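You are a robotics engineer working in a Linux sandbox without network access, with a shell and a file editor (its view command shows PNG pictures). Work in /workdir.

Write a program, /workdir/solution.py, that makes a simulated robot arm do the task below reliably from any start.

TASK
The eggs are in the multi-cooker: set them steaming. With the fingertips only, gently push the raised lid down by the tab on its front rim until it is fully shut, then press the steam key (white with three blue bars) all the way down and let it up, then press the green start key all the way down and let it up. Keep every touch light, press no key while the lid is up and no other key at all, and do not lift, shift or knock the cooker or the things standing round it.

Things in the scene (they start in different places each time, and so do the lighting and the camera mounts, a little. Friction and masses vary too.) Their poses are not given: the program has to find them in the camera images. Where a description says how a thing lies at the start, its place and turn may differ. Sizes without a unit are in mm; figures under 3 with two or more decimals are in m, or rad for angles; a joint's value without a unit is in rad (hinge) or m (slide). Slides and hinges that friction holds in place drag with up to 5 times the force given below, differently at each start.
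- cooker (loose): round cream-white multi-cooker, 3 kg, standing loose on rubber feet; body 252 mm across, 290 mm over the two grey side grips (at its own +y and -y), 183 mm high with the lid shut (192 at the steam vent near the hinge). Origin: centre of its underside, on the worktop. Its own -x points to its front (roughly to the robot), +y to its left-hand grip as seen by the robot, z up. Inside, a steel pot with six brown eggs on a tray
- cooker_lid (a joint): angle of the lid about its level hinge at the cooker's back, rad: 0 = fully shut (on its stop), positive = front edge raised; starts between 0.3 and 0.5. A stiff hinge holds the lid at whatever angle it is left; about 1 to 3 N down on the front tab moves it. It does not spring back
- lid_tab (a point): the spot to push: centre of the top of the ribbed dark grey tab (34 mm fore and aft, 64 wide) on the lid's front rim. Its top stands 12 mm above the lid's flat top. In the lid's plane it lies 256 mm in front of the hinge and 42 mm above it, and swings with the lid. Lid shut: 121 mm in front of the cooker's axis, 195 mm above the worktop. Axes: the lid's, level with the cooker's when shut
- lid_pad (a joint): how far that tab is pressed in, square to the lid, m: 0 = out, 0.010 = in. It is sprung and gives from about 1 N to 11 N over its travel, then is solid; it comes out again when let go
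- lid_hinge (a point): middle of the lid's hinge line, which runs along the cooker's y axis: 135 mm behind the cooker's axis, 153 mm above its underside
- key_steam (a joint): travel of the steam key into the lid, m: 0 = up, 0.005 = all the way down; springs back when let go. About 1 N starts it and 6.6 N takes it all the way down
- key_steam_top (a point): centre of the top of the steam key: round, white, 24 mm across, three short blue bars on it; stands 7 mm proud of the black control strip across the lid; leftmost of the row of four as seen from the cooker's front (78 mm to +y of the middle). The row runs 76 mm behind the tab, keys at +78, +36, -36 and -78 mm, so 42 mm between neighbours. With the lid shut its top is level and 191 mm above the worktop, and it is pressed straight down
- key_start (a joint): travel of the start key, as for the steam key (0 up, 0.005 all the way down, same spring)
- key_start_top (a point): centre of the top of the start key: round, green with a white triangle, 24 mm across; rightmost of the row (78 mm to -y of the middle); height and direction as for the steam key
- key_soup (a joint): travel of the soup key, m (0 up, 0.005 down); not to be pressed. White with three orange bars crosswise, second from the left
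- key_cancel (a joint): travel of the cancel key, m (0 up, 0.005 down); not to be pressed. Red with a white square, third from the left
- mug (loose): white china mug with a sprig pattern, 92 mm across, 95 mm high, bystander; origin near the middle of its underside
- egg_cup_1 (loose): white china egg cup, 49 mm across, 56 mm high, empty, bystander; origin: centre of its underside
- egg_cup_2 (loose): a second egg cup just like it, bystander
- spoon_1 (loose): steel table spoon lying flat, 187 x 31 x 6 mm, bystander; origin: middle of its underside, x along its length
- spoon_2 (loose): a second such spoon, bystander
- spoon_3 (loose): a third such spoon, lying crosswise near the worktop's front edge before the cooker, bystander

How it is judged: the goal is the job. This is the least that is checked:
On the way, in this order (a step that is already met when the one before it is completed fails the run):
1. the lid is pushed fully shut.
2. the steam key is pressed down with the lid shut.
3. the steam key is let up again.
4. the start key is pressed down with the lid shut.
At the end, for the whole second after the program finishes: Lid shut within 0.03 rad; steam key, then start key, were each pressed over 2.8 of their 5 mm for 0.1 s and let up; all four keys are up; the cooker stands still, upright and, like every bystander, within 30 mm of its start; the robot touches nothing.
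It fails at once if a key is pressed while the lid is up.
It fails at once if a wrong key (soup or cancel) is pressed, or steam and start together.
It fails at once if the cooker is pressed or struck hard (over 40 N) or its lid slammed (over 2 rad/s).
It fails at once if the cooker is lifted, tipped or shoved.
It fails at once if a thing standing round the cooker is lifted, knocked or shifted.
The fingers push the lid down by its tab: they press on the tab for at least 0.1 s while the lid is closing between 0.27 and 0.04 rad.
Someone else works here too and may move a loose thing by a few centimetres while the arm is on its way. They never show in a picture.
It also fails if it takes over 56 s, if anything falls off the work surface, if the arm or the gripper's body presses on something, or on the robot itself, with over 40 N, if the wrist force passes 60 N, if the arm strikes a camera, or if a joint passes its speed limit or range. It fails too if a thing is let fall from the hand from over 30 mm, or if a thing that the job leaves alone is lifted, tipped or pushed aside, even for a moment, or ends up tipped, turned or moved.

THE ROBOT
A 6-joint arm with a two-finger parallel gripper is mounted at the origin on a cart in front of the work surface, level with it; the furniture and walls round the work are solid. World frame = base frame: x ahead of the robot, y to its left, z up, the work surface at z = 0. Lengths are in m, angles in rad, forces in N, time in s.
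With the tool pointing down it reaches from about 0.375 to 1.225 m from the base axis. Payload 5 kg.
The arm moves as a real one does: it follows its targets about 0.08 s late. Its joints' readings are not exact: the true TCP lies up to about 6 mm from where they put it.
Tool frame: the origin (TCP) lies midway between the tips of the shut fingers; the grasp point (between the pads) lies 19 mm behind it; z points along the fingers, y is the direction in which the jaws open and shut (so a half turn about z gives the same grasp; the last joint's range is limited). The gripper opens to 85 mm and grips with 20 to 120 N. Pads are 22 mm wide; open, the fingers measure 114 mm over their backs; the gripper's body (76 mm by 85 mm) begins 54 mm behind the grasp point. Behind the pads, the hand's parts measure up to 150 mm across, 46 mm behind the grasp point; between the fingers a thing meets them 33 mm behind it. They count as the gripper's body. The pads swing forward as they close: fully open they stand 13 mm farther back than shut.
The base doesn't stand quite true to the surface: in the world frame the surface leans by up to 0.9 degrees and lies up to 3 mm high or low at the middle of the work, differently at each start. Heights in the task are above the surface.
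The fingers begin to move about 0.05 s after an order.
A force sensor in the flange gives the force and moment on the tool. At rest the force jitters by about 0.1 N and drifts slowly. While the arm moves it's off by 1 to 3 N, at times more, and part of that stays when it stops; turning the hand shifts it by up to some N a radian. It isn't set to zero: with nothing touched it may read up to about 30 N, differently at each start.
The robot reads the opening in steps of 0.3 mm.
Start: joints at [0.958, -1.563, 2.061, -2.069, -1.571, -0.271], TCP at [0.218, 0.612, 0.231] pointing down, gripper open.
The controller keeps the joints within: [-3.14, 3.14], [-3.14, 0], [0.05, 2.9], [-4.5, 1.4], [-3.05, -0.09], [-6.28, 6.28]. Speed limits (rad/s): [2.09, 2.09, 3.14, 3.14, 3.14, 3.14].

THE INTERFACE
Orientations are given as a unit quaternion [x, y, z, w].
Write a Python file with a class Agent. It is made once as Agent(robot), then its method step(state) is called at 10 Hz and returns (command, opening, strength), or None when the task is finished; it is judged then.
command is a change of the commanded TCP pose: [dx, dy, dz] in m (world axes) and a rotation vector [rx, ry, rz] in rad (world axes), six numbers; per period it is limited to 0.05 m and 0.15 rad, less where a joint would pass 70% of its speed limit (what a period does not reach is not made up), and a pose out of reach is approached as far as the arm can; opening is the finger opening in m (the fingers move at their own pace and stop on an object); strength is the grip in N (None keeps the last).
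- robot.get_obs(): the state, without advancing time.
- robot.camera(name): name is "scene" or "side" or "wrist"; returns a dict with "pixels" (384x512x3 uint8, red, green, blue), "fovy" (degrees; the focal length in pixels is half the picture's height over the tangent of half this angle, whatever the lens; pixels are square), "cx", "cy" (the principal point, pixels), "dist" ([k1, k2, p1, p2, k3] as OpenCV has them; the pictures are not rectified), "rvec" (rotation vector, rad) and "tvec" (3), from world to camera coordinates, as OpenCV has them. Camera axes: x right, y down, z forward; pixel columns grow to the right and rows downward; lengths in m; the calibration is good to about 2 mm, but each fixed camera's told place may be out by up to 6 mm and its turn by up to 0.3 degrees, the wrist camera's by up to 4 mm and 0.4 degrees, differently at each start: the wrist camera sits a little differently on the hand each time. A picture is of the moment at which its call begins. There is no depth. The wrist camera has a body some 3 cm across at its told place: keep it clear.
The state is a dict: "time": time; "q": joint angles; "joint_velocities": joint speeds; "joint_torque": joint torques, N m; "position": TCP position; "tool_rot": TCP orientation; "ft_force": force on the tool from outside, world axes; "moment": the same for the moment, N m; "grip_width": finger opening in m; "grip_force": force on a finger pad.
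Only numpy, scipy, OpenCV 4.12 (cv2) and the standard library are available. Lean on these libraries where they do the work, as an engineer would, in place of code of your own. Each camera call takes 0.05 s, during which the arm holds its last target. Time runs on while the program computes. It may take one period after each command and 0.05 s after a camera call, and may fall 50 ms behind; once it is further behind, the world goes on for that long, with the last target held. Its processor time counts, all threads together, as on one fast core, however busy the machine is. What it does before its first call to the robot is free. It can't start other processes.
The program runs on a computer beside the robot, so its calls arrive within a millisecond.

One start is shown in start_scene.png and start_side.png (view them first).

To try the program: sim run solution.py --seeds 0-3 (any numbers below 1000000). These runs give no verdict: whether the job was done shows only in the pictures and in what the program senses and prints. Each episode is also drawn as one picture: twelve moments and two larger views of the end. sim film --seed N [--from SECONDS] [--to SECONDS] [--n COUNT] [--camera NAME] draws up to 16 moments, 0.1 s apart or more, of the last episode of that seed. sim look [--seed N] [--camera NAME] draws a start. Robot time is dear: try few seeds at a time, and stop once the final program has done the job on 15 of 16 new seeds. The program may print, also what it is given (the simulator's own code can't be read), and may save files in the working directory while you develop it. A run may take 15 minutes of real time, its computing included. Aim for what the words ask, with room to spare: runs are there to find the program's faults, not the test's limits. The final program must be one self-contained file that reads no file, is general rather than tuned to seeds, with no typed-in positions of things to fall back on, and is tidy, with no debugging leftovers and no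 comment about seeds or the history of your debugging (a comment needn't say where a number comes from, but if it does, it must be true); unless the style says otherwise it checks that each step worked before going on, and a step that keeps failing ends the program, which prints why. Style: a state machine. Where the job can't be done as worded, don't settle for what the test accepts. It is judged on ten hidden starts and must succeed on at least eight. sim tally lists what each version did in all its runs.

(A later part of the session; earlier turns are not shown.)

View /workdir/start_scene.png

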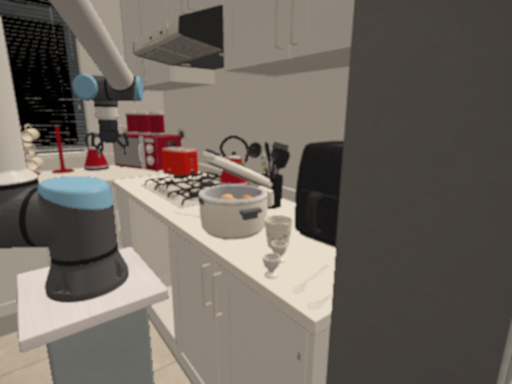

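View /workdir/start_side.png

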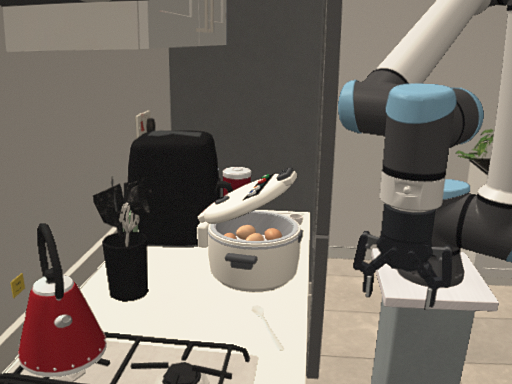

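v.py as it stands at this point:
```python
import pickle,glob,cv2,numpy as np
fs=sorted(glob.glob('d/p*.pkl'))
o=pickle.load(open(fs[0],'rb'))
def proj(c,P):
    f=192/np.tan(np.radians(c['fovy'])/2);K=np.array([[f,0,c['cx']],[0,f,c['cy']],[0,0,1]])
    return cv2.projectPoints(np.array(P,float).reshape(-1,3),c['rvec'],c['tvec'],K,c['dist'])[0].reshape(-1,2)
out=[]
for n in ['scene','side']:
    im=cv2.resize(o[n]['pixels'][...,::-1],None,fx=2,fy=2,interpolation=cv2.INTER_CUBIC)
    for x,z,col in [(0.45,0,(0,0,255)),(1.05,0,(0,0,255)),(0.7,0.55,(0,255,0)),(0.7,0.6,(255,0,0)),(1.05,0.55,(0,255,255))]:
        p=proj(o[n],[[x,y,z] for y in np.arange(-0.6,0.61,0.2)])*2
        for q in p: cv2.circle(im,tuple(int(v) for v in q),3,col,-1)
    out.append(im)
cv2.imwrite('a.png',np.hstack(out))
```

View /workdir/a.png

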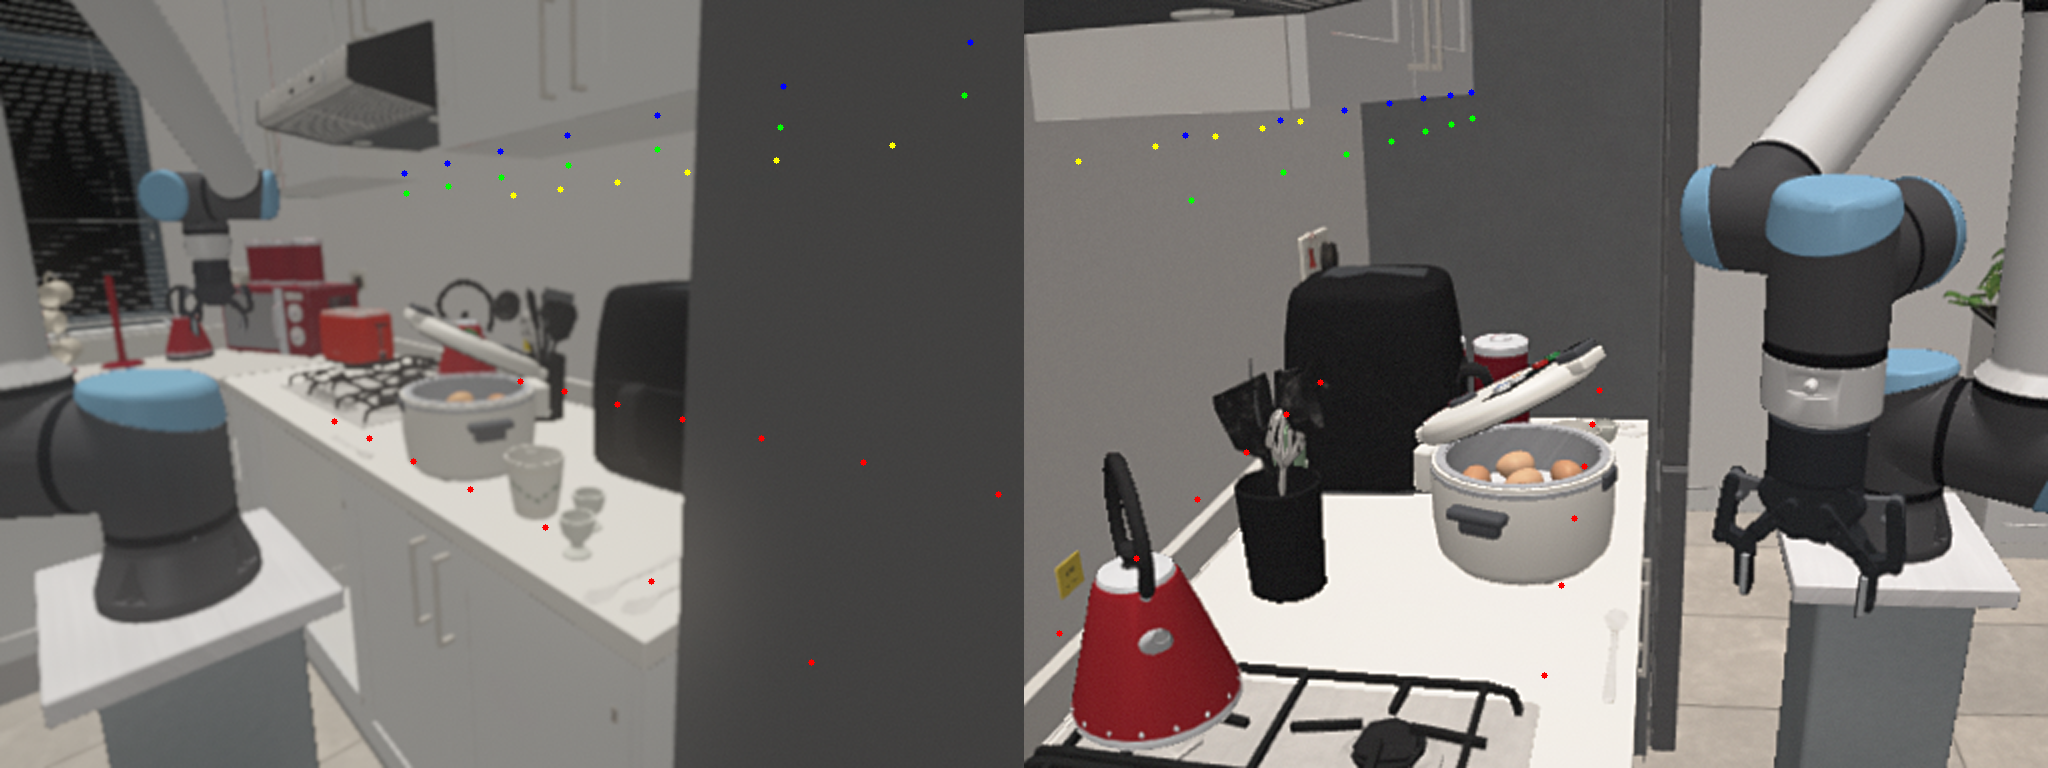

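```bash
cd /workdir; cat > v.py <<'E'
import pickle,glob,cv2,numpy as np
np.set_printoptions(precision=3,suppress=True)
fs=sorted(glob.glob('d/p*.pkl'))
o=pickle.load(open(fs[0],'rb'))
def ray(c,p):
    f=192/np.tan(np.radians(c['fovy'])/2);K=np.array([[f,0,c['cx']],[0,f,c['cy']],[0,0,1]])
    u=cv2.undistortPoints(np.array(p,float).reshape(1,1,2),K,c['dist']).ravel()
    R=cv2.Rodrigues(c['rvec'])[0]
    return -R.T@c['tvec'],R.T@np.r_[u,1]
def hit(c,p,ax,v):
    a,d=ray(c,p);return a+d*(v-a[ax])/d[ax]
b=hit(o['scene'],(220,75),0,0.98);print(b)
for p in [(173,45),(174,26),(217,10)]:print(hit(o['scene'],p,1,b[1]))
ims=[]
for f in fs:
    o=pickle.load(open(f,'rb'));row=[]
    for n in ['scene','side']:
        im=o[n]['pixels'];h=cv2.cvtColor(im,cv2.COLOR_RGB2HSV)
        m=cv2.inRange(h,(7,75,90),(19,200,255))
        N,l,s,c=cv2.connectedComponentsWithStats(m)
        print(n,[(s[i,4],hit(o[n],c[i],2,0.12),h[l==i].mean(0).round()) for i in range(1,N) if s[i,4]>8])
        v=im[...,::-1].copy();v[m>0]=(0,255,0);row.append(v)
    ims.append(np.hstack(row))
cv2.imwrite('a.png',np.vstack([np.hstack(ims[i:i+2]) for i in (0,2,4)]))
E
python3 v.py
```

View /workdir/a.png

```text
[0.98  0.872 0.707]
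[0.687 0.872 0.847]
[0.703 0.872 0.945]
[0.987 0.872 1.074]
scene [(np.int32(35), array([0.553, 0.174, 0.12 ]), array([ 15.,  86., 190.])), (np.int32(10), array([0.605, 0.126, 0.12 ]), array([ 13.,  82., 181.]))]
side [(np.int32(274), array([0.521, 0.095, 0.12 ]), array([ 14.,  96., 211.])), (np.int32(114), array([0.457, 0.093, 0.12 ]), array([ 12., 112., 198.])), (np.int32(77), array([0.574, 0.116, 0.12 ]), array([ 12., 111., 205.]))]
scene [(np.int32(21), array([-0.069,  4.559,  0.12 ]), array([  9.,  89., 144.])), (np.int32(11), array([0.935, 1.814, 0.12 ]), array([  7.,  84., 161.])), (np.int32(14), array([-0.075,  1.531,  0.12 ]), array([  8.,  95., 138.])), (np.int32(20), array([0.549, 0.325, 0.12 ]), array([ 16.,  89., 205.])), (np.int32(21), array([0.614, 0.288, 0.12 ]), array([ 14.,  97., 189.]))]
side [(np.int32(771), array([0.548, 0.263, 0.12 ]), array([ 12., 114., 188.]))]
scene [(np.int32(32), array([0.519, 0.106, 0.12 ]), array([ 15.,  86., 200.])), (np.int32(57), array([0.578, 0.07 , 0.12 ]), array([ 14., 102., 191.]))]
side [(np.int32(446), array([0.541, 0.043, 0.12 ]), array([ 12., 107., 171.]))]
scene [(np.int32(35), array([0.594, 0.156, 0.12 ]), array([ 15.,  86., 202.]))]
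side [(np.int32(199), array([0.574, 0.109, 0.12 ]), array([ 15.,  91., 233.])), (np.int32(118), array([0.634, 0.128, 0.12 ]), array([ 13., 110., 216.])), (np.int32(83), array([0.515, 0.116, 0.12 ]), array([ 13., 109., 223.]))]
scene [(np.int32(35), array([0.581, 0.295, 0.12 ]), array([ 15.,  87., 205.]))]
side [(np.int32(382), array([0.571, 0.232, 0.12 ]), array([ 14.,  95., 217.])), (np.int32(156), array([0.627, 0.256, 0.12 ]), array([ 12., 109., 211.])), (np.int32(154), array([0.509, 0.229, 0.12 ]), array([ 12., 109., 208.]))]
scene [(np.int32(23), array([0.616, 0.31 , 0.12 ]), array([ 13.,  98., 200.])), (np.int32(13), array([0.557, 0.353, 0.12 ]), array([ 15.,  84., 197.]))]
side [(np.int32(630), array([0.55 , 0.264, 0.12 ]), array([ 13., 112., 186.]))]
```

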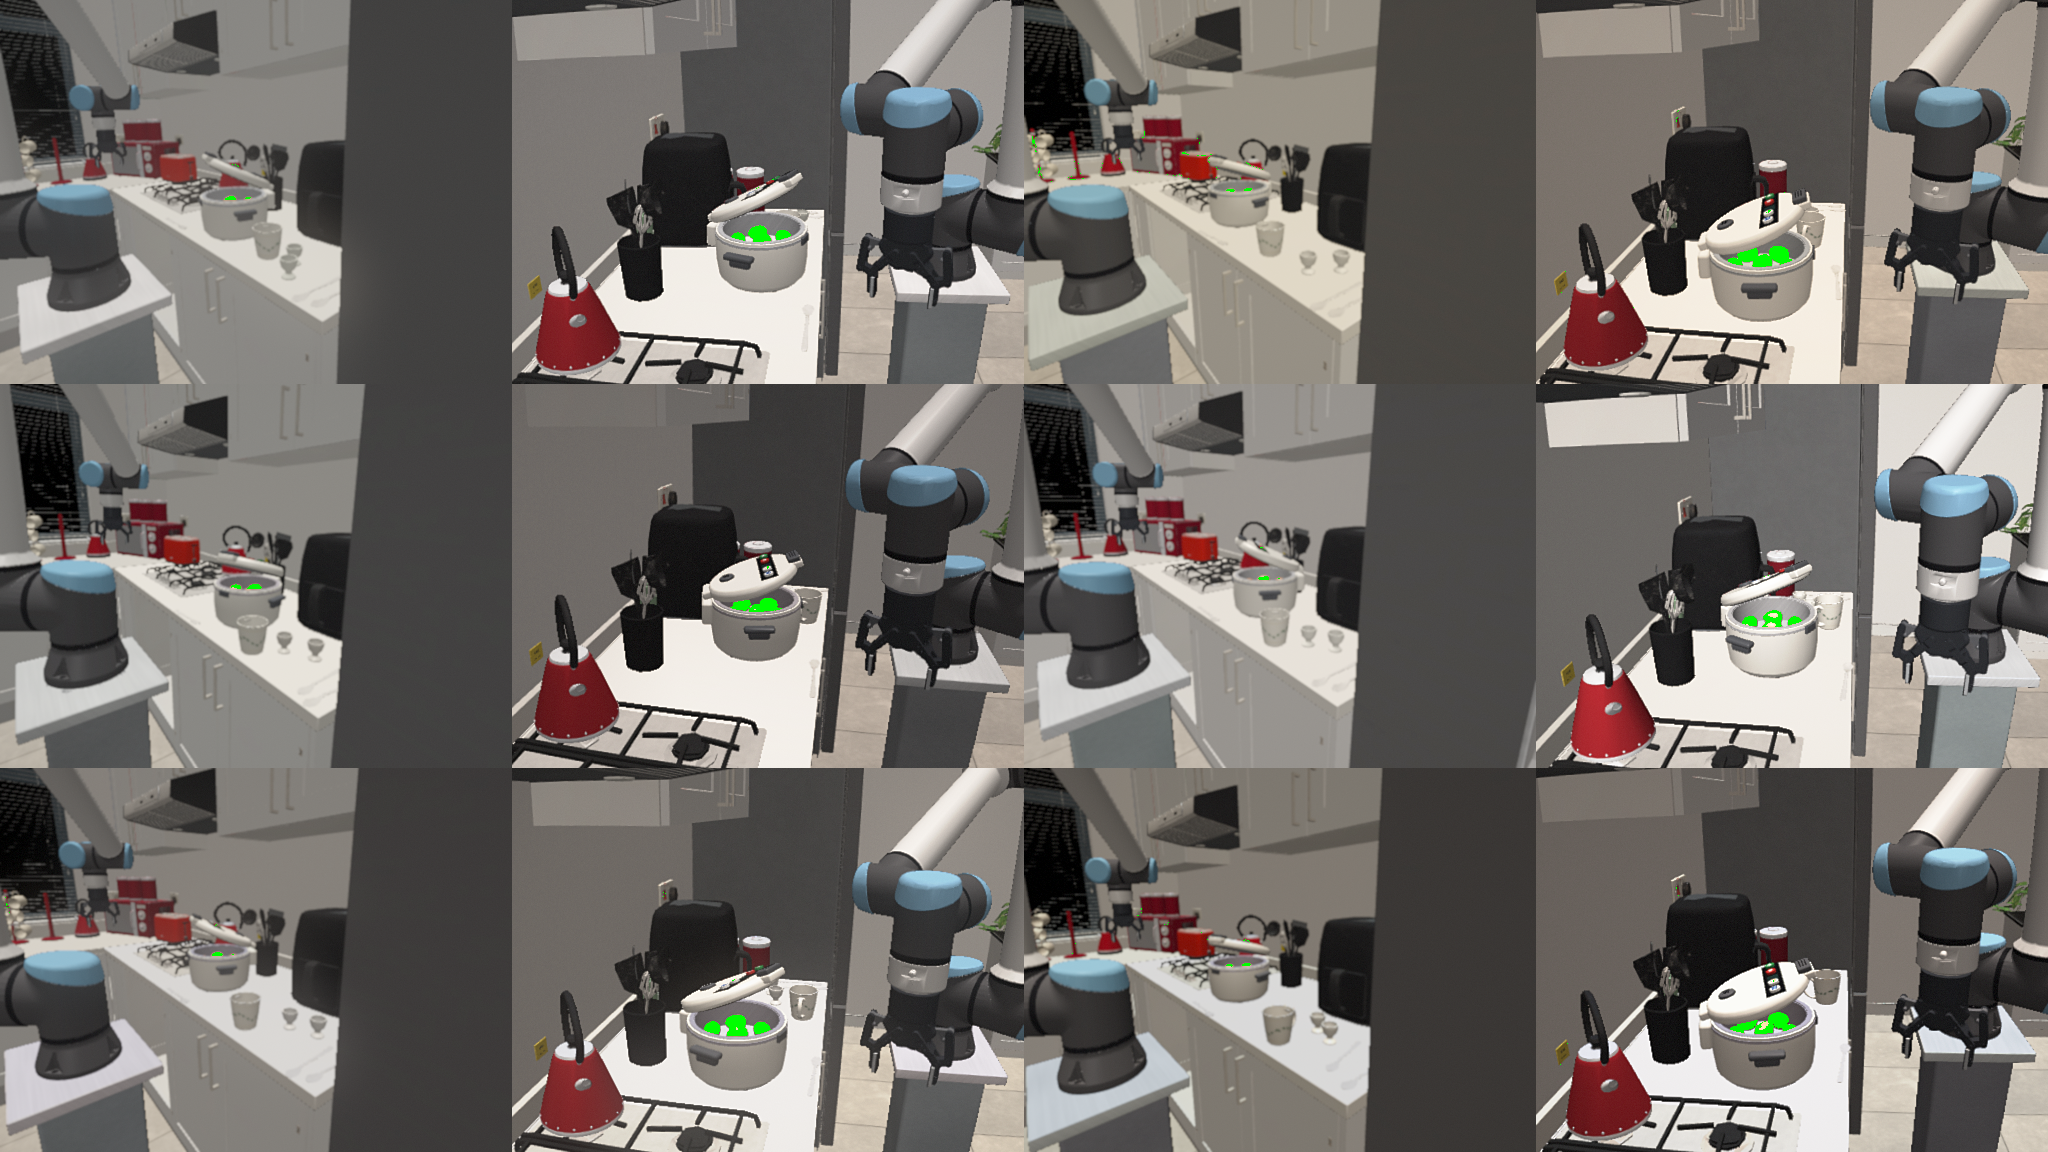

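```bash
cd /workdir; cat > probe2.py <<'E'
import numpy as np, cv2, pickle, time
from scipy.spatial.transform import Rotation as Rot
def ray(c,p):
    f=192/np.tan(np.radians(c['fovy'])/2);K=np.array([[f,0,c['cx']],[0,f,c['cy']],[0,0,1]])
    u=cv2.undistortPoints(np.array(p,float).reshape(1,1,2),K,c['dist']).ravel()
    R=cv2.Rodrigues(c['rvec'])[0]
    return -R.T@c['tvec'],R.T@np.r_[u,1]
class Agent:
    def __init__(s, robot):
        s.r=robot; s.g=None; s.o=[]
    def step(s, st):
        s.st=st
        if s.g is None: s.g=s.run()
        return next(s.g,None)
    def go(s,p,R,T):
        p0,R0=s.p,s.R;rv=(R*R0.inv()).as_rotvec();n=int(T*10);last=0
        for i in range(1,n+1):
            u=i/n;u=u*u*(3-2*u)
            yield np.r_[(p-p0)*(u-last),rv*(u-last)],0.,40
            last=u
        s.p,s.R=p,R
        for i in range(5):
            yield np.zeros(6),0.,40
            print(round(s.st['time'],2),(s.st['position']-p)*1000,s.st['ft_force'],s.st['grip_width'])
    def run(s):
        np.set_printoptions(precision=3,suppress=True)
        s.p=s.st['position'].copy();s.R=Rot.from_quat(s.st['tool_rot'])
        c=s.r.camera('side');m=cv2.inRange(cv2.cvtColor(c['pixels'],cv2.COLOR_RGB2HSV),(7,75,90),(19,200,255))
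        a,d=ray(c,np.median(np.argwhere(m)[:,::-1],0));e=a+d*(0.115-a[2])/d[2];print(e)
        R=Rot.from_quat([1,0,0,0])
        yield from s.go(s.p+[0,0,0.15],s.R,1)
        for off,T in [((-0.07,0,0.39),2.5),((-0.03,0,0.39),1),((-0.08,0,0.345),1)]:
            yield from s.go(np.r_[e[:2],0]+off,R,T)
            s.o.append(dict(st=s.st,wrist=s.r.camera('wrist'),side=s.r.camera('side'),scene=s.r.camera('scene')))
        print(s.st['q'])
        pickle.dump(s.o,open('d/q%d.pkl'%(e[1]*10000),'wb'))
E
sim run probe2.py --seeds 0-3; cat > v.py <<'E'
import pickle,glob,cv2,numpy as np
rows=[]
for f in sorted(glob.glob('d/q*.pkl')):
    o=pickle.load(open(f,'rb'))
    rows.append(np.hstack([x['wrist']['pixels'] for x in o]+[o[1]['side']['pixels']]))
cv2.imwrite('a.png',np.vstack(rows)[...,::-1])
E
python3 v.py
```

View /workdir/a.png

```text
seed 0: ran (9.3 s)
  peaks (forces smoothed over 0.04 s; joint_speed as a share of its limit): {'wrist_N': 1.17, 'joint_speed': 0.37}
  printed:
    [0.518 0.092 0.115]
    1.15 [0.093 0.145 0.014] [  7.953  15.197 -25.362] 0.0
    1.25 [0.032 0.052 0.119] [  7.752  15.109 -25.753] 0.0
    1.35 [0.003 0.009 0.025] [  7.903  14.944 -25.546] 0.0
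    1.45 [-0.001  0.006  0.006] [  7.777  15.136 -25.514] 0.0
    1.55 [-0.002  0.005  0.005] [  7.901  15.034 -25.615] 0.0
    4.15 [-0.067  0.149  0.007] [ 11.445  11.418 -25.438] 0.0
    4.25 [ 0.01  -0.029 -0.003] [ 11.472  11.868 -25.354] 0.0
    4.35 [ 0.007 -0.009 -0.003] [ 11.443  11.688 -25.341] 0.0
    4.45 [ 0.002 -0.001 -0.002] [ 11.445  11.887 -25.475] 0.0
    4.55 [0.001 0.001 0.001] [ 11.474  11.905 -25.344] 0.0
    5.8 [-0.088 -0.006 -0.01 ] [ 11.385  11.366 -25.457] 0.0
    5.9 [ 0.005 -0.    -0.014] [ 11.231  11.386 -25.359] 0.0
    6.0 [ 0.005  0.001 -0.003] [ 11.455  11.395 -25.331] 0.0
    6.1 [0.001 0.    0.004] [ 11.238  11.562 -25.327] 0.0
    6.2 [0.001 0.003 0.001] [ 11.261  11.458 -25.357] 0.0
    7.45 [0.048 0.019 0.051] [ 11.643  11.194 -25.451] 0.0
    7.55 [-0.017  0.006 -0.003] [ 11.8    11.136 -25.232] 0.0
    7.65 [-0.004  0.003  0.006] [ 11.864  11.035 -25.277] 0.0
    7.75 [-0.001  0.002  0.006] [ 11.792  11.174 -25.489] 0.0
    7.85 [0.002 0.004 0.007] [ 11.824  11.087 -25.446] 0.0
    [-0.192 -2.028  2.197 -1.74  -1.571 -0.192]
seed 1: ran (9.3 s)
  peaks (forces smoothed over 0.04 s; joint_speed as a share of its limit): {'wrist_N': 1.16, 'joint_speed': 0.24}
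  printed:
    [0.548 0.254 0.115]
    1.15 [0.091 0.143 0.007] [  2.321 -14.292  -6.651] 0.0
    1.25 [0.031 0.046 0.116] [  2.631 -14.272  -6.563] 0.0
    1.35 [0.002 0.003 0.022] [  2.604 -14.287  -6.61 ] 0.0
    1.45 [-0.002 -0.001  0.002] [  2.642 -14.079  -6.665] 0.0
    1.55 [-0.002 -0.002  0.001] [  2.707 -14.251  -6.464] 0.0
    4.15 [-0.059  0.097 -0.019] [ -1.04  -14.153  -6.73 ] 0.0
    4.25 [ 0.018 -0.022 -0.006] [ -1.358 -13.996  -6.933] 0.0
    4.35 [ 0.01  -0.014 -0.004] [ -1.54  -13.734  -6.67 ] 0.0
    4.45 [ 0.001 -0.006 -0.002] [ -1.509 -13.95   -6.831] 0.0
    4.55 [-0.001 -0.003 -0.   ] [ -1.425 -13.848  -6.909] 0.0
    5.8 [-0.067 -0.016 -0.036] [ -1.456 -14.368  -6.33 ] 0.0
    5.9 [ 0.011 -0.003 -0.015] [ -1.63  -14.359  -6.311] 0.0
    6.0 [ 0.006 -0.004 -0.011] [ -1.952 -14.557  -6.302] 0.0
    6.1 [-0.003  0.001 -0.008] [ -1.781 -14.362  -6.191] 0.0
    6.2 [ 0.002 -0.003  0.   ] [ -1.673 -14.291  -6.259] 0.0
    7.45 [0.031 0.003 0.046] [ -1.229 -14.381  -6.213] 0.0
    7.55 [-0.024  0.003 -0.005] [ -1.321 -14.387  -6.275] 0.0
    7.65 [-0.004 -0.004  0.002] [ -1.256 -14.363  -6.275] 0.0
    7.75 [-0.004 -0.     0.002] [ -1.28  -14.525  -6.131] 0.0
    7.85 [-0.002  0.001 -0.001] [ -1.336 -14.264  -6.193] 0.0
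    [ 0.164 -1.855  2.093 -1.809 -1.571  0.164]
seed 2: ran (9.3 s)
  peaks (forces smoothed over 0.04 s; joint_speed as a share of its limit): {'wrist_N': 1.16, 'joint_speed': 0.35}
  printed:
    [0.579 0.108 0.115]
    1.15 [0.101 0.145 0.013] [ -0.856  -6.336 -20.608] 0.0
    1.25 [0.033 0.046 0.114] [ -0.785  -5.81  -21.58 ] 0.0
    1.35 [0.002 0.003 0.023] [ -0.701  -5.787 -21.581] 0.0
    1.45 [ 0.002 -0.002  0.007] [ -0.777  -5.839 -21.404] 0.0
    1.55 [0.001 0.003 0.003] [ -0.532  -5.741 -21.35 ] 0.0
    4.15 [-0.071  0.131 -0.034] [ -1.811  -6.363 -21.368] 0.0
    4.25 [ 0.023 -0.034 -0.015] [ -1.854  -6.23  -21.488] 0.0
    4.35 [ 0.01  -0.011 -0.005] [ -1.765  -6.209 -21.362] 0.0
    4.45 [ 0.006 -0.004  0.001] [ -1.684  -6.188 -21.217] 0.0
    4.55 [ 0.003 -0.001  0.003] [ -1.531  -6.205 -21.354] 0.0
    5.8 [-0.073 -0.011 -0.026] [ -1.715  -6.481 -21.385] 0.0
    5.9 [ 0.01  -0.006 -0.015] [ -2.022  -6.337 -21.342] 0.0
    6.0 [ 0.006 -0.    -0.003] [ -1.902  -6.358 -21.409] 0.0
    6.1 [0.005 0.002 0.003] [ -1.916  -6.33  -21.272] 0.0
    6.2 [0.004 0.002 0.004] [ -1.773  -6.322 -21.363] 0.0
    7.45 [0.043 0.022 0.046] [ -1.633  -6.114 -21.719] 0.0
    7.55 [-0.017  0.005 -0.004] [ -1.504  -5.995 -21.502] 0.0
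    7.65 [0.    0.001 0.007] [ -1.668  -6.1   -21.605] 0.0
    7.75 [0.001 0.002 0.   ] [ -1.756  -5.945 -21.722] 0.0
    7.85 [0.004 0.001 0.002] [ -1.584  -5.903 -21.621] 0.0
    [-0.134 -1.898  2.122 -1.794 -1.571 -0.134]
seed 3: ran (9.3 s)
  peaks (forces smoothed over 0.04 s; joint_speed as a share of its limit): {'wrist_N': 1.16, 'joint_speed': 0.42}
  printed:
    [0.537 0.028 0.115]
    1.15 [0.102 0.144 0.015] [7.055 0.061 0.31 ] 0.0
    1.25 [0.032 0.046 0.115] [ 7.149 -0.152  0.043] 0.0
    1.35 [0.002 0.002 0.019] [ 7.094 -0.091 -0.067] 0.0
    1.45 [ 0.004 -0.003 -0.   ] [ 7.171 -0.166  0.04 ] 0.0
    1.55 [-0.    -0.003  0.   ] [ 7.305 -0.258  0.051] 0.0
    4.15 [-0.078  0.161 -0.002] [ 7.327 -1.478  0.268] 0.0
    4.25 [ 0.011 -0.038 -0.017] [ 6.911 -0.788  0.442] 0.0
    4.35 [ 0.005 -0.019 -0.007] [ 6.765 -1.019  0.358] 0.0
    4.45 [ 0.001 -0.007 -0.003] [ 6.937 -1.109  0.579] 0.0
    4.55 [ 0.004 -0.005  0.003] [ 6.945 -1.051  0.542] 0.0
    5.8 [-0.085 -0.008 -0.017] [ 7.524 -1.266  0.27 ] 0.0
    5.9 [ 0.007 -0.002 -0.014] [ 7.197 -1.131  0.448] 0.0
    6.0 [ 0.006  0.001 -0.008] [ 7.157 -1.283  0.34 ] 0.0
    6.1 [ 0.002 -0.002 -0.001] [ 7.347 -1.343  0.334] 0.0
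    6.2 [ 0.004 -0.003 -0.001] [ 7.453 -1.258  0.478] 0.0
    7.45 [0.051 0.026 0.047] [ 7.01  -1.125  0.223] 0.0
    7.55 [-0.02   0.008 -0.007] [ 7.228 -1.262  0.051] 0.0
    7.65 [-0.006 -0.001 -0.002] [ 7.234 -1.42   0.266] 0.0
    7.75 [-0.    -0.002  0.004] [ 7.26  -1.295  0.246] 0.0
    7.85 [ 0.    -0.     0.003] [ 7.281 -1.288  0.171] 0.0
    [-0.33  -2.006  2.185 -1.75  -1.571 -0.33 ]
seed 0 drawn, picture: /workdir/pics/film_10_0.png
seed 1 drawn, picture: /workdir/pics/film_10_1.png
seed 2 drawn, picture: /workdir/pics/film_10_2.png
seed 3 drawn, picture: /workdir/pics/film_10_3.png
4 run
```

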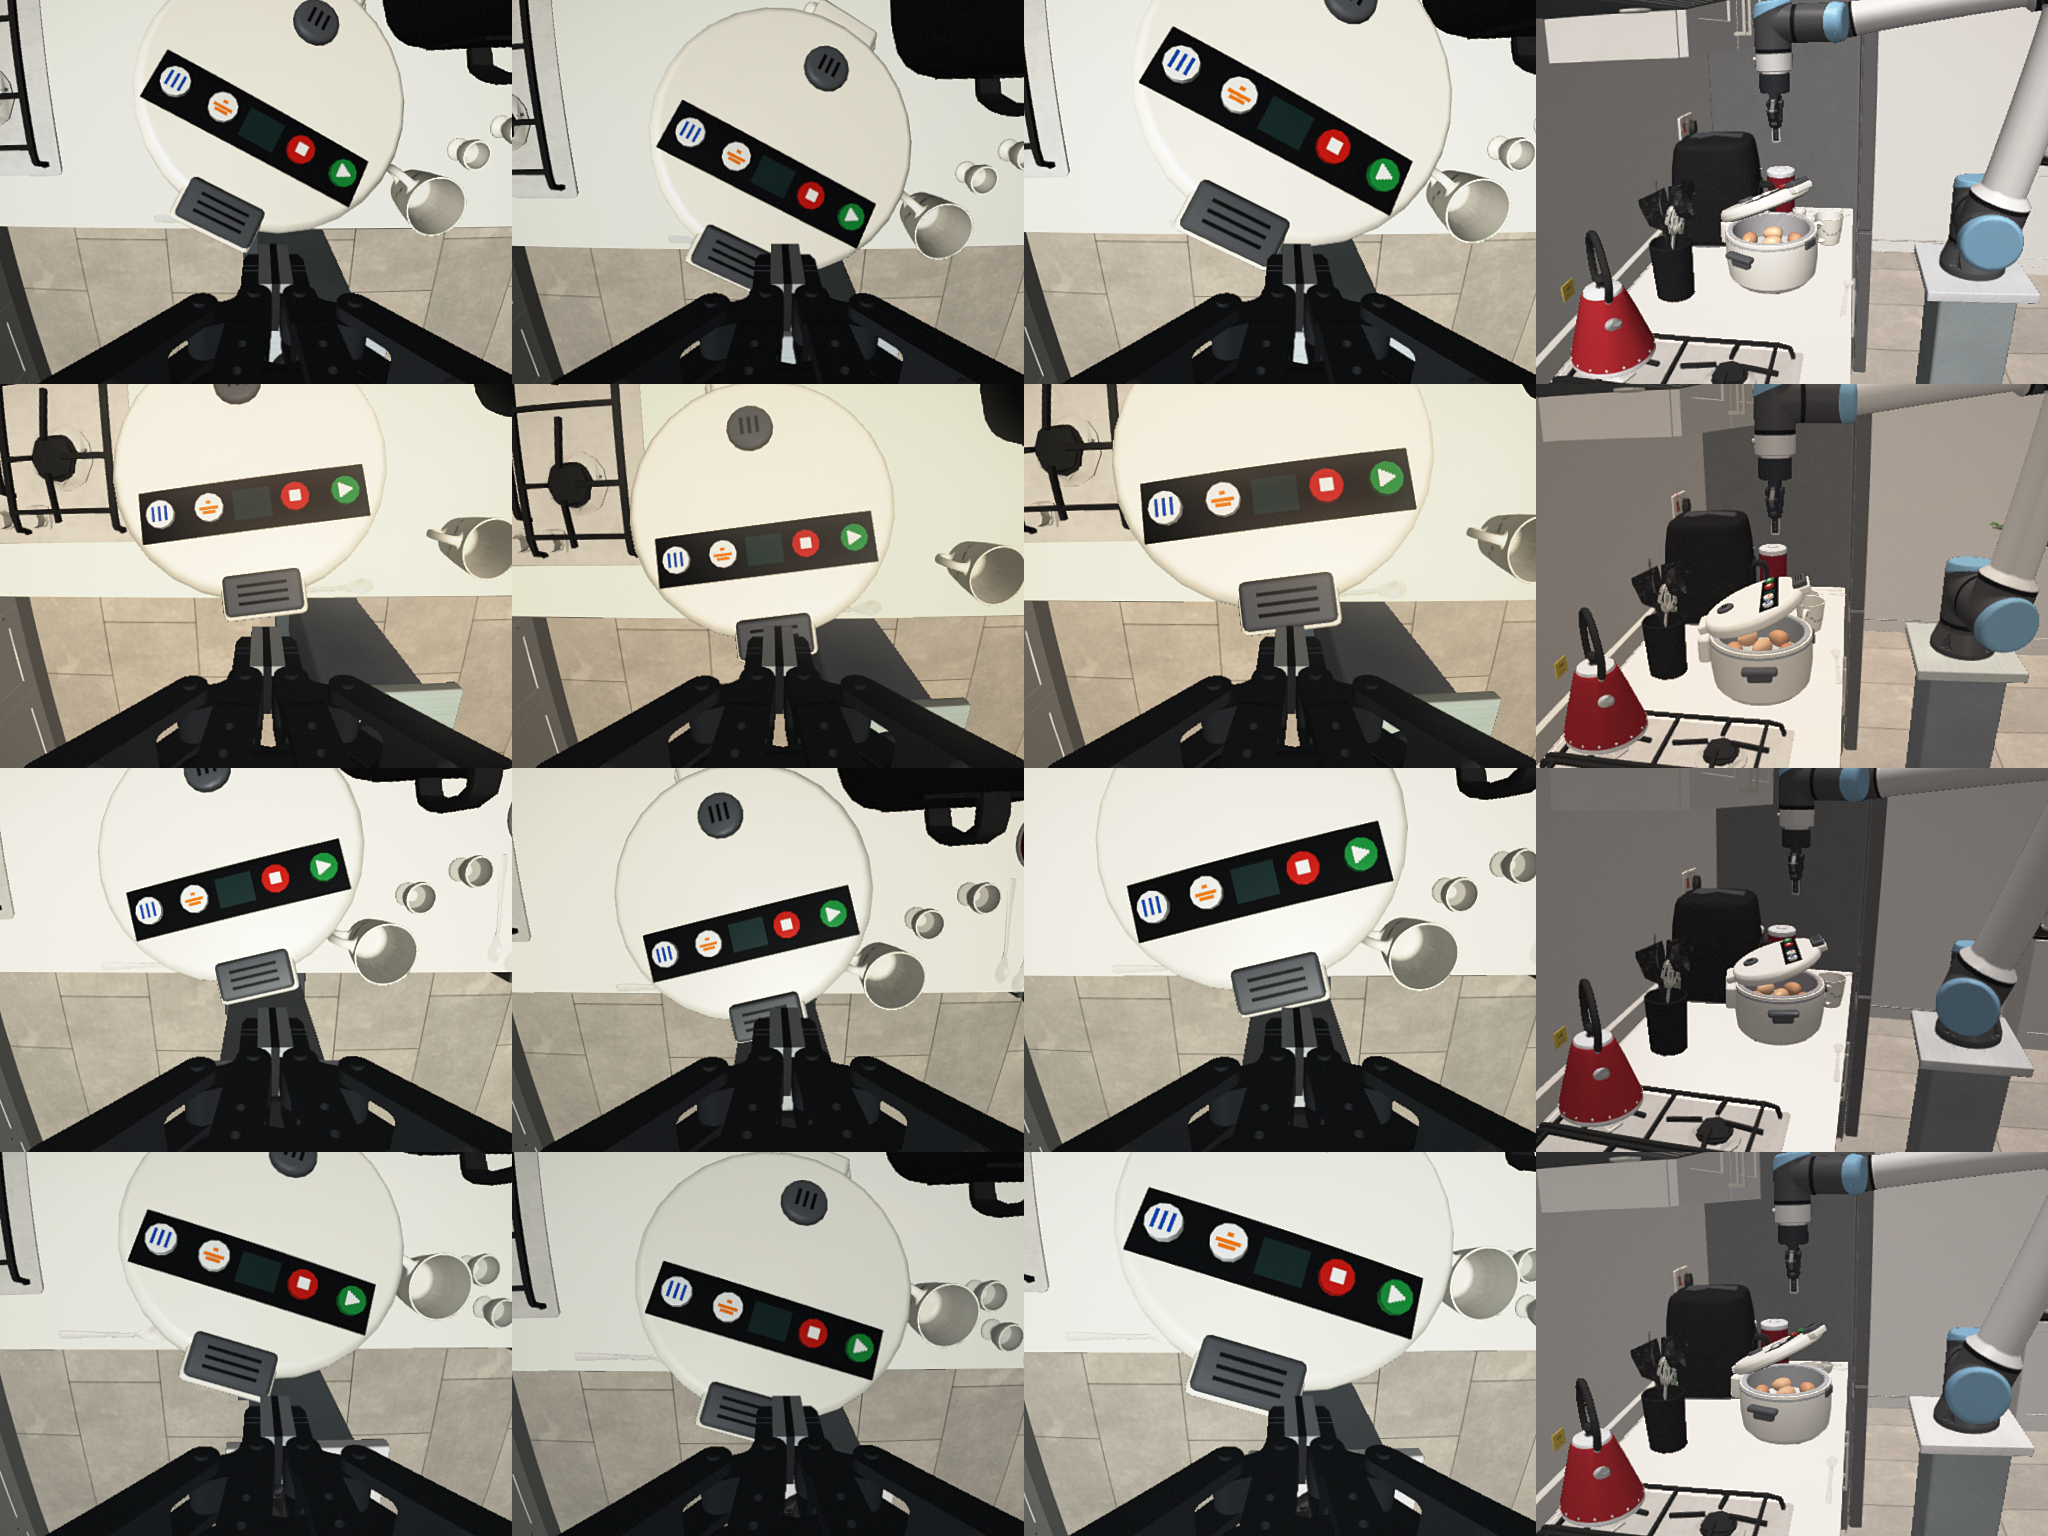

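```bash
cd /workdir; cat > solution.py <<'E'
"""Shut the multi-cooker's lid by its tab, then press the steam key and the start key.

The eggs, seen by a fixed camera, tell roughly where the cooker is. The wrist camera then finds
the four keys, which fix the pose of the lid. All touches are made with the shut fingertips, hand
pointing down, and are ended by the force sensor.

The program is a state machine. Each state is a generator that yields one motion command per
period and returns the next state.
"""
import itertools
from collections import Counter
from dataclasses import dataclass
from enum import Enum, auto

import cv2
import numpy as np
from scipy.optimize import least_squares
from scipy.spatial.transform import Rotation

PERIOD = 0.1
UP = np.array([0.0, 0.0, 1.0])

# The cooker (m). Lid frame: origin mid-hinge, x to the back, y to the left, z up when shut.
HINGE_HEIGHT = 0.153
EGG_HEIGHT = 0.115
TAB = np.array([-0.256, 0.0, 0.042])
ROW = np.array([-0.180, 0.0, 0.038])
KEY_TOPS = {name: ROW + [0.0, y, 0.0] for name, y in
            (("steam", 0.078), ("soup", 0.036), ("cancel", -0.036), ("start", -0.078))}
KEY_HEIGHT = 0.007
KEY_TRAVEL = 0.005
KEY_FULL_FORCE = 6.6
PAD_TRAVEL = 0.010
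KEY_ORDER = ("steam", "start")

# Vision. Per key: OpenCV hue range of its colour and the least share of the key that shows it.
KEY_COLOURS = {"steam": (100, 130, 0.06), "soup": (8, 25, 0.06),
               "cancel": (170, 7, 0.35), "start": (45, 90, 0.35)}
EGG_HSV = ((7, 75, 80), (19, 200, 255))
MAX_FIT_PIXELS = 2.5
MOVED_PIXELS = 8.0

# Motion (m, rad, s).
TRAVEL_HEIGHT = 0.39
TRAVEL_SPEED = 0.30
NEAR_SPEED = 0.12
TURN_SPEED = 0.7
TAB_CLEARANCE = 0.025
KEY_CLEARANCE = 0.016
HEIGHT_TOLERANCE = 0.013
# On the sloping tab the fingertips bear with their front edge, so they aim behind its centre.
TAB_AIM = TAB + [0.005, 0.0, 0.0]

# Forces (N).
GRIP = 40.0
TOUCH_FORCE = 1.5
LID_SEAT_FORCE = 5.0
KEY_SEAT_FORCE = 10.0
FORCE_LIMIT = 28.0

MAX_TRIES = 3
TIME_LIMIT = 52.0


class Picture:
    """One camera picture with its calibration."""

    def __init__(self, shot):
        self.hsv = cv2.cvtColor(shot["pixels"], cv2.COLOR_RGB2HSV)
        focal = self.hsv.shape[0] / 2 / np.tan(np.radians(shot["fovy"]) / 2)
        self.matrix = np.array([[focal, 0, shot["cx"]], [0, focal, shot["cy"]], [0, 0, 1]])
        self.dist, self.rvec, self.tvec = (np.asarray(shot[k], float) for k in ("dist", "rvec", "tvec"))

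    def project(self, points):
        points = np.asarray(points, float).reshape(-1, 3)
        return cv2.projectPoints(points, self.rvec, self.tvec, self.matrix, self.dist)[0].reshape(-1, 2)

    def at_height(self, pixels, z):
        """The points at height z that the pixels look at."""
        flat = cv2.undistortPoints(np.asarray(pixels, float).reshape(-1, 1, 2), self.matrix, self.dist)
        to_world = Rotation.from_rotvec(self.rvec).inv()
        rays = to_world.apply(cv2.convertPointsToHomogeneous(flat).reshape(-1, 3))
        eye = -to_world.apply(self.tvec)
        return eye + rays * (z - eye[2]) / rays[:, 2:]


@dataclass
class Lid:
    """Pose of the lid: place of the hinge, turn of the cooker, and opening angle."""
    x: float
    y: float
    yaw: float
    angle: float

    def rotation(self, angle=None):
        return Rotation.from_euler("ZY", [self.yaw, self.angle if angle is None else angle])

    def point(self, local, angle=None):
        return self.rotation(angle).apply(local) + [self.x, self.y, HINGE_HEIGHT]

    def key_middles(self, names):
        """A key's outline in a picture is centred halfway up the key."""
        return self.point([KEY_TOPS[name] - UP * KEY_HEIGHT / 2 for name in names])


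def hand_down(yaw):
    """Hand pointing down, with the wrist camera on the side given by yaw."""
    return Rotation.from_euler("ZX", [yaw, np.pi])


def find_eggs(picture):
    """Middle of the densest pot-sized cluster of egg colour within reach, or None."""
    mask = cv2.morphologyEx(cv2.inRange(picture.hsv, *EGG_HSV), cv2.MORPH_OPEN, np.ones((2, 2), np.uint8))
    pixels = cv2.findNonZero(mask)
    if pixels is None:
        return None
    points = picture.at_height(pixels, EGG_HEIGHT)
    points = points[(points[:, 0] > 0.3) & (np.hypot(points[:, 0], points[:, 1]) < 1.0)]
    if len(points) < 15:
        return None
    seeds = points[::len(points) // 100 + 1]
    near = np.linalg.norm(seeds[:, None] - points, axis=2) < 0.15
    return points[near[near.sum(axis=1).argmax()]].mean(axis=0)


def find_keys(picture):
    """Round bright or coloured islands in the black strip, as {key name: [pixel, ...]}."""
    hue, saturation, value = cv2.split(picture.hsv)
    coloured = (saturation > 90) & (saturation.astype(int) * value > 35 * 255)
    mask = (coloured | (value > 0.45 * np.percentile(value, 90))).astype(np.uint8)
    contours, tree = cv2.findContours(mask, cv2.RETR_CCOMP, cv2.CHAIN_APPROX_NONE)
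    found = {}
    for contour, links in zip(contours, tree[0] if contours else ()):
        area = cv2.contourArea(contour)
        if links[3] >= 0 or not 150 < area < 5000:
            continue
        if area < 0.7 * np.pi * cv2.minEnclosingCircle(contour)[1] ** 2:
            continue
        inside = cv2.drawContours(np.zeros_like(mask), [contour], -1, 1, cv2.FILLED)
        hues = hue[(inside > 0) & coloured].astype(int)
        shares = {name: np.sum((hues - low) % 180 <= (high - low) % 180) / area
                  for name, (low, high, _) in KEY_COLOURS.items()}
        name = max(shares, key=shares.get)
        if shares[name] >= KEY_COLOURS[name][2]:
            moments = cv2.moments(contour)
            found.setdefault(name, []).append(np.array([moments["m10"], moments["m01"]]) / moments["m00"])
    return found


def find_lid(picture):
    """The lid pose that explains all four keys in the picture, or None."""
    found = find_keys(picture)
    if len(found) < len(KEY_TOPS):
        return None
    fits = []
    for pixels in itertools.islice(itertools.product(*(found[name] for name in KEY_TOPS)), 8):
        rough = picture.at_height(pixels, HINGE_HEIGHT + 2 * ROW[2])
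        left = rough[0] - rough[-1]
        yaw = np.arctan2(-left[0], left[1])
        hinge = rough.mean(axis=0) - Rotation.from_euler("Z", yaw).apply(ROW)
        fits.append(least_squares(
            lambda pose: (picture.project(Lid(*pose).key_middles(KEY_TOPS)) - pixels).ravel(),
            [hinge[0], hinge[1], yaw, 0.2], method="lm"))
    best = min(fits, key=lambda fit: fit.cost)
    return Lid(*best.x) if np.abs(best.fun).max() < MAX_FIT_PIXELS else None


def lid_is_at(picture, lid):
    """Whether the keys in view (the fingers may hide some) are where this lid pose puts them."""
    misses = [np.linalg.norm(pixels - picture.project(lid.key_middles([name])), axis=1).min()
              for name, pixels in find_keys(picture).items()]
    return bool(misses) and np.median(misses) < MOVED_PIXELS


class State(Enum):
    FIND_COOKER = auto()
    FIND_LID = auto()
    APPROACH_TAB = auto()
    PUSH_LID = auto()
    CHECK_LID = auto()
    APPROACH_KEY = auto()
    PRESS_KEY = auto()
    WITHDRAW = auto()
    DONE = auto()


class Agent:
    def __init__(self, robot):
        self.robot = robot
        self.obs = None
        self.position = None        # commanded TCP position
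        self.rotation = None        # commanded TCP orientation
        self.force_zero = np.zeros(3)
        self.lid = None
        self.keys_left = list(KEY_ORDER)
        self.failures = Counter()
        self.state = State.FIND_COOKER
        self.states = {
            State.FIND_COOKER: self.find_cooker, State.FIND_LID: self.find_lid,
            State.APPROACH_TAB: self.approach_tab, State.PUSH_LID: self.push_lid,
            State.CHECK_LID: self.check_lid, State.APPROACH_KEY: self.approach_key,
            State.PRESS_KEY: self.press_key, State.WITHDRAW: self.withdraw}
        self.machine = self.run()

    def step(self, state):
        self.obs = state
        command = next(self.machine, None)
        return None if command is None else (command, 0.0, GRIP)

    def run(self):
        self.position = np.array(self.obs["position"])
        self.rotation = Rotation.from_quat(self.obs["tool_rot"])
        while self.state is not State.DONE:
            if self.obs["time"] > TIME_LIMIT and self.state is not State.WITHDRAW:
                self.report("giving up: out of time")
                self.state = State.WITHDRAW
            self.state = yield from self.states[self.state]()

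    def report(self, text):
        print(f"{self.obs['time']:5.1f} s  {self.state.name}: {text}")

    def retry(self, state, why):
        """Go back to the given state, or give up if the present one keeps failing."""
        self.failures[self.state] += 1
        if self.failures[self.state] >= MAX_TRIES:
            self.report(f"giving up: {why}")
            return State.WITHDRAW
        self.report(f"{why}; trying again")
        return state

    # Motion and sensing

    def command(self, position, rotation=None):
        """The command that takes the commanded pose to the given one."""
        rotation = self.rotation if rotation is None else rotation
        change = np.r_[position - self.position, (rotation * self.rotation.inv()).as_rotvec()]
        self.position, self.rotation = np.array(position), rotation
        return change

    def wait(self, periods):
        for _ in range(periods):
            yield np.zeros(6)

    def move(self, position, rotation=None, speed=NEAR_SPEED, settle=2):
        """Smooth straight move through free space."""
        start, start_rotation = self.position, self.rotation
        turn = np.zeros(3) if rotation is None else (rotation * start_rotation.inv()).as_rotvec()
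        duration = 1.5 * max(np.linalg.norm(position - start) / speed, np.linalg.norm(turn) / TURN_SPEED)
        for u in np.linspace(0, 1, max(3, int(np.ceil(duration / PERIOD))) + 1)[1:]:
            share = u * u * (3 - 2 * u)
            yield self.command(start + share * (position - start),
                               Rotation.from_rotvec(share * turn) * start_rotation)
        yield from self.wait(settle)
        if settle:
            self.position = np.array(self.obs["position"])
            self.rotation = Rotation.from_quat(self.obs["tool_rot"])

    def rise_to(self, height, speed=NEAR_SPEED):
        if self.position[2] < height - 0.001:
            yield from self.move(np.r_[self.position[:2], height], speed=speed, settle=0)

    def force(self):
        return self.obs["ft_force"] - self.force_zero

    def resting_force(self, periods=3):
        """Hold still and return the mean force."""
        readings = []
        for _ in range(periods):
            yield from self.wait(1)
            readings.append(self.force())
        return np.mean(readings, axis=0)

    def zero_force(self):
        self.force_zero = self.force_zero + (yield from self.resting_force())

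    def picture(self, name="wrist"):
        return Picture(self.robot.camera(name))

    def look_for_lid(self):
        """Look from here and, if that fails, from a little higher up and farther forward."""
        for shift in (None, np.array([-0.02, 0.0, 0.03])):
            if shift is not None:
                yield from self.move(self.position + shift)
            lid = find_lid(self.picture())
            yield from self.wait(1)
            if lid is not None:
                return lid
        return None

    # States

    def find_cooker(self):
        """Find the eggs in a fixed camera and bring the wrist camera over them."""
        eggs = find_eggs(self.picture("side"))
        if eggs is None:
            eggs = find_eggs(self.picture("scene"))
        if eggs is None:
            yield from self.wait(3)
            return self.retry(State.FIND_COOKER, "no eggs in the fixed cameras")
        self.report(f"eggs at {eggs[:2].round(3)}")
        yield from self.rise_to(TRAVEL_HEIGHT, TRAVEL_SPEED)
        yield from self.move(np.array([eggs[0] - 0.07, eggs[1], TRAVEL_HEIGHT]), hand_down(0.0), TRAVEL_SPEED)
        return State.FIND_LID

    def find_lid(self):
        """Measure the pose of the raised lid."""
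        lid = yield from self.look_for_lid()
        if lid is None:
            return self.retry(State.FIND_COOKER, "the four keys are not in view")
        self.lid = lid
        self.report(f"hinge at {np.round([lid.x, lid.y], 3)}, turned {lid.yaw:.2f}, open {lid.angle:.2f}")
        return State.APPROACH_TAB

    def tab_hover_angle(self):
        return self.lid.angle + TAB_CLEARANCE / -TAB[0]

    def approach_tab(self):
        """Stop just over the tab and measure the lid again from close by."""
        hover = self.lid.point(TAB_AIM, self.tab_hover_angle())
        yield from self.move(hover, hand_down(self.lid.yaw))
        yield from self.zero_force()
        lid = find_lid(self.picture())
        if lid is not None:
            self.lid = lid
            if np.linalg.norm(lid.point(TAB_AIM, self.tab_hover_angle()) - hover) < 0.008:
                return State.PUSH_LID
        yield from self.rise_to(self.position[2] + 0.05)
        yield from self.wait(2)
        return self.retry(State.FIND_LID, "the lid is not where it was seen")

    def push_lid(self):
        """Follow the tab's arc until the force stays well above the drag of the hinge."""
        lid, radius = self.lid, -TAB[0]
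        angle = self.tab_hover_angle()
        yield from self.move(lid.point(TAB_AIM, angle), hand_down(lid.yaw), settle=0)
        drags, drag, seated = [], 0.0, None
        while seated is None and angle * radius > -(PAD_TRAVEL + HEIGHT_TOLERANCE):
            normal = lid.rotation(angle).apply(UP)
            push = self.force() @ normal
            if np.linalg.norm(self.force()) > FORCE_LIMIT:
                break
            gone, left = (lid.angle - angle) * radius, angle * radius
            if left > HEIGHT_TOLERANCE:
                if gone > PAD_TRAVEL + HEIGHT_TOLERANCE:
                    drags.append(push)
                    drag = np.median(drags[-8:])
                stride = 0.002 if gone < PAD_TRAVEL + HEIGHT_TOLERANCE else 0.003
            elif push > drag + LID_SEAT_FORCE:
                held = (yield from self.resting_force()) @ normal
                if held > drag + LID_SEAT_FORCE - 1.0:
                    seated = held
                continue
            else:
                stride = 0.001 if push < 8.0 else 0.0004
            angle -= stride / radius
            yield self.command(lid.point(TAB_AIM, angle))
        if seated is None:
            why = f"the lid's stop was not felt (force {np.linalg.norm(self.force()):.1f} N)"
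            yield from self.rise_to(self.position[2] + 0.09)
            yield from self.wait(2)
            return self.retry(State.FIND_LID, why)
        self.report(f"hinge drag {drag:.1f} N, seated with {seated:.1f} N")
        return State.CHECK_LID

    def check_lid(self):
        """Look at the keys afresh and make sure that they lie at the height of a shut lid."""
        view = self.lid.point(ROW + [-0.05, 0.0, 0.06], 0.0)
        yield from self.rise_to(view[2] - 0.025)
        yield from self.move(view)
        lid = yield from self.look_for_lid()
        if lid is None:
            return self.retry(State.CHECK_LID, "the four keys are not in view")
        self.lid = lid
        excess = lid.point(ROW)[2] - HINGE_HEIGHT - ROW[2]
        if abs(excess) > HEIGHT_TOLERANCE:
            return self.retry(State.APPROACH_TAB, f"the keys lie {excess * 1000:.0f} mm off the shut height")
        self.report(f"lid shut, keys {excess * 1000:+.1f} mm from their nominal height")
        return State.APPROACH_KEY

    def approach_key(self):
        """Stop just over the next key and make sure that the cooker has not been moved."""
        hover = self.lid.point(KEY_TOPS[self.keys_left[0]]) + KEY_CLEARANCE * UP
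        yield from self.move(hover, hand_down(self.lid.yaw))
        yield from self.zero_force()
        if not lid_is_at(self.picture(), self.lid):
            return self.retry(State.CHECK_LID, "the keys are not where they were seen")
        return State.PRESS_KEY

    def press_key(self):
        """Press the key on to its stop, hold it, and let it up."""
        name, hover = self.keys_left[0], self.position
        floor = hover[2] - KEY_CLEARANCE - KEY_TRAVEL - 0.008
        touched, held = None, 0.0
        while held < KEY_SEAT_FORCE - 1.0 and self.position[2] > floor:
            push = self.force()[2]
            if np.linalg.norm(self.force()) > FORCE_LIMIT:
                break
            if push < TOUCH_FORCE:
                touched = None
            elif touched is None:
                touched = self.obs["position"][2]
            if push > KEY_SEAT_FORCE:
                held = (yield from self.resting_force())[2]
                continue
            yield self.command(self.position - UP * (0.001 if push < KEY_FULL_FORCE / 2 else 0.00025))
        stroke = 0.0 if touched is None else touched - self.obs["position"][2]
        yield from self.move(hover, speed=0.04, settle=1)
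        released = (yield from self.resting_force(2))[2]
        outcome = f"{name} key went {stroke * 1000:.1f} mm under {held - released:.1f} N"
        if held - released < KEY_FULL_FORCE + 0.5 or stroke < KEY_TRAVEL / 2:
            return self.retry(State.CHECK_LID, f"{outcome}, which is not a full press")
        self.report(f"{outcome} and was let up")
        self.keys_left.pop(0)
        return State.CHECK_LID if self.keys_left else State.WITHDRAW

    def withdraw(self):
        """Lift the hand clear of the cooker."""
        yield from self.rise_to(min(self.position[2] + 0.07, TRAVEL_HEIGHT))
        yield from self.wait(2)
        self.report("stopped with the job not done" if self.keys_left else "job done")
        return State.DONE
E
cat > v.py <<'E'
import pickle,glob,cv2,numpy as np,time
import solution as S
np.set_printoptions(precision=4,suppress=True)
for f in sorted(glob.glob('d/p*.pkl')):
    o=pickle.load(open(f,'rb'));print(S.find_eggs(S.Picture(o['side'])),S.find_eggs(S.Picture(o['scene'])))
for f in sorted(glob.glob('d/q*.pkl')):
    for x in pickle.load(open(f,'rb')):
        t=time.time();p=S.Picture(x['wrist']);l=S.find_lid(p);t=time.time()-t
        k=S.find_keys(p)
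        print(f,np.array([l.x,l.y,l.yaw,l.angle]),l.point(S.TAB),(p.project(l.key_middles(S.KEY_TOPS))-[k[n][0] for n in S.KEY_TOPS]).ravel().round(1),round(t,3),S.lid_is_at(p,l))
E
python3 v.py
cat > dev.py <<'E'
import sys,pickle,numpy as np
sys.path.insert(0,'/workdir')
exec(open('/workdir/solution.py').read())
Base=Agent
class Agent(Base):
    def __init__(s,r):
        super().__init__(r);s.log=[];s.pics=[]
    def picture(s,name='wrist'):
        c=s.robot.camera(name);s.pics.append((s.obs['time'],s.state.name,name,c));return Picture(c)
    def resting_force(s,periods=3):
        f=yield from super().resting_force(periods)
        if f[2]>5 and s.state.name in('PUSH_LID','PRESS_KEY'):
            for n in('wrist','side'): s.picture(n)
        return f
    def step(s,st):
        c=super().step(st)
        s.log.append((st['time'],s.state.name,st['position'],s.position.copy(),s.force()))
        if c is None:
            for n in('wrist','side'): s.picture(n)
            tag='%04d'%(s.lid.y*1e4 if s.lid else 0);print('tag',tag)
            pickle.dump((s.log,s.pics),open('/workdir/d/r%s.pkl'%tag,'wb'))
        return c
E
python3 - <<'E'
s=open('/workdir/dev.py').read()
open('/workdir/devtail.py','w').write(s[s.index('Base=Agent'):].replace('Base=Agent','import pickle\nBase=Agent'))
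E
cat solution.py devtail.py > dev.py
```

```text
[0.5119 0.0928 0.115 ] [0.5674 0.1649 0.115 ]
[0.5466 0.2571 0.115 ] [0.5885 0.3043 0.115 ]
[0.5391 0.0371 0.115 ] [0.5638 0.0843 0.115 ]
[0.5778 0.1101 0.115 ] [0.5996 0.156  0.115 ]
[0.5684 0.2308 0.115 ] [0.5853 0.2944 0.115 ]
[0.5477 0.2585 0.115 ] [0.6019 0.3234 0.115 ]
d/q1083.pkl [ 0.6833  0.0422 -0.5003  0.471 ] [0.4998 0.1425 0.3066] [ 0.2  0.  -0.2 -0.  -0.2 -0.2  0.2  0.2] 0.032 True
d/q1083.pkl [ 0.6837  0.0424 -0.4974  0.4666] [0.4994 0.1425 0.3057] [ 0.2  0.1 -0.1 -0.1 -0.2 -0.1  0.2  0.1] 0.02 True
d/q1083.pkl [ 0.6831  0.0423 -0.5     0.4727] [0.4999 0.1424 0.307 ] [ 0.3  0.1 -0.3 -0.1 -0.3 -0.1  0.3  0.1] 0.019 True
d/q2537.pkl [0.6833 0.2853 0.1302 0.4148] [0.4677 0.257  0.2946] [ 0. -0. -0.  0.  0. -0. -0. -0.] 0.022 True
d/q2537.pkl [0.6833 0.2853 0.1308 0.415 ] [0.4679 0.257  0.2947] [ 0.  -0.  -0.   0.  -0.1  0.1  0.1 -0. ] 0.012 True
d/q2537.pkl [0.6834 0.2852 0.1315 0.4141] [0.4678 0.2567 0.2945] [ 0.   0.  -0.   0.1  0.1 -0.3 -0.   0.2] 0.012 True
d/q275.pkl [0.6709 0.0916 0.2391 0.3623] [0.4528 0.0384 0.283 ] [-0.   0.   0.  -0.  -0.   0.1  0.  -0. ] 0.02 True
d/q275.pkl [0.6707 0.0919 0.2407 0.365 ] [0.4531 0.0385 0.2836] [ 0.1 -0.  -0.1  0.   0.   0.   0.  -0. ] 0.009 True
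d/q275.pkl [0.6708 0.0913 0.2398 0.3622] [0.4528 0.038  0.283 ] [ 0.1 -0.1 -0.1  0.1 -0.1  0.2  0.1 -0.1] 0.011 True
d/q921.pkl [ 0.6343  0.0567 -0.3106  0.5433] [0.4464 0.1171 0.3213] [ 0.3 -0.  -0.3  0.  -0.2 -0.1  0.2  0.1] 0.015 True
d/q921.pkl [ 0.6345  0.0572 -0.3073  0.5436] [0.4464 0.1169 0.3214] [ 0.2 -0.  -0.3  0.  -0.2 -0.1  0.2  0.1] 0.014 True
d/q921.pkl [ 0.6345  0.0564 -0.3097  0.5423] [0.4463 0.1166 0.3211] [ 0.4  0.1 -0.4 -0.1 -0.3 -0.1  0.3  0.1] 0.014 True
```

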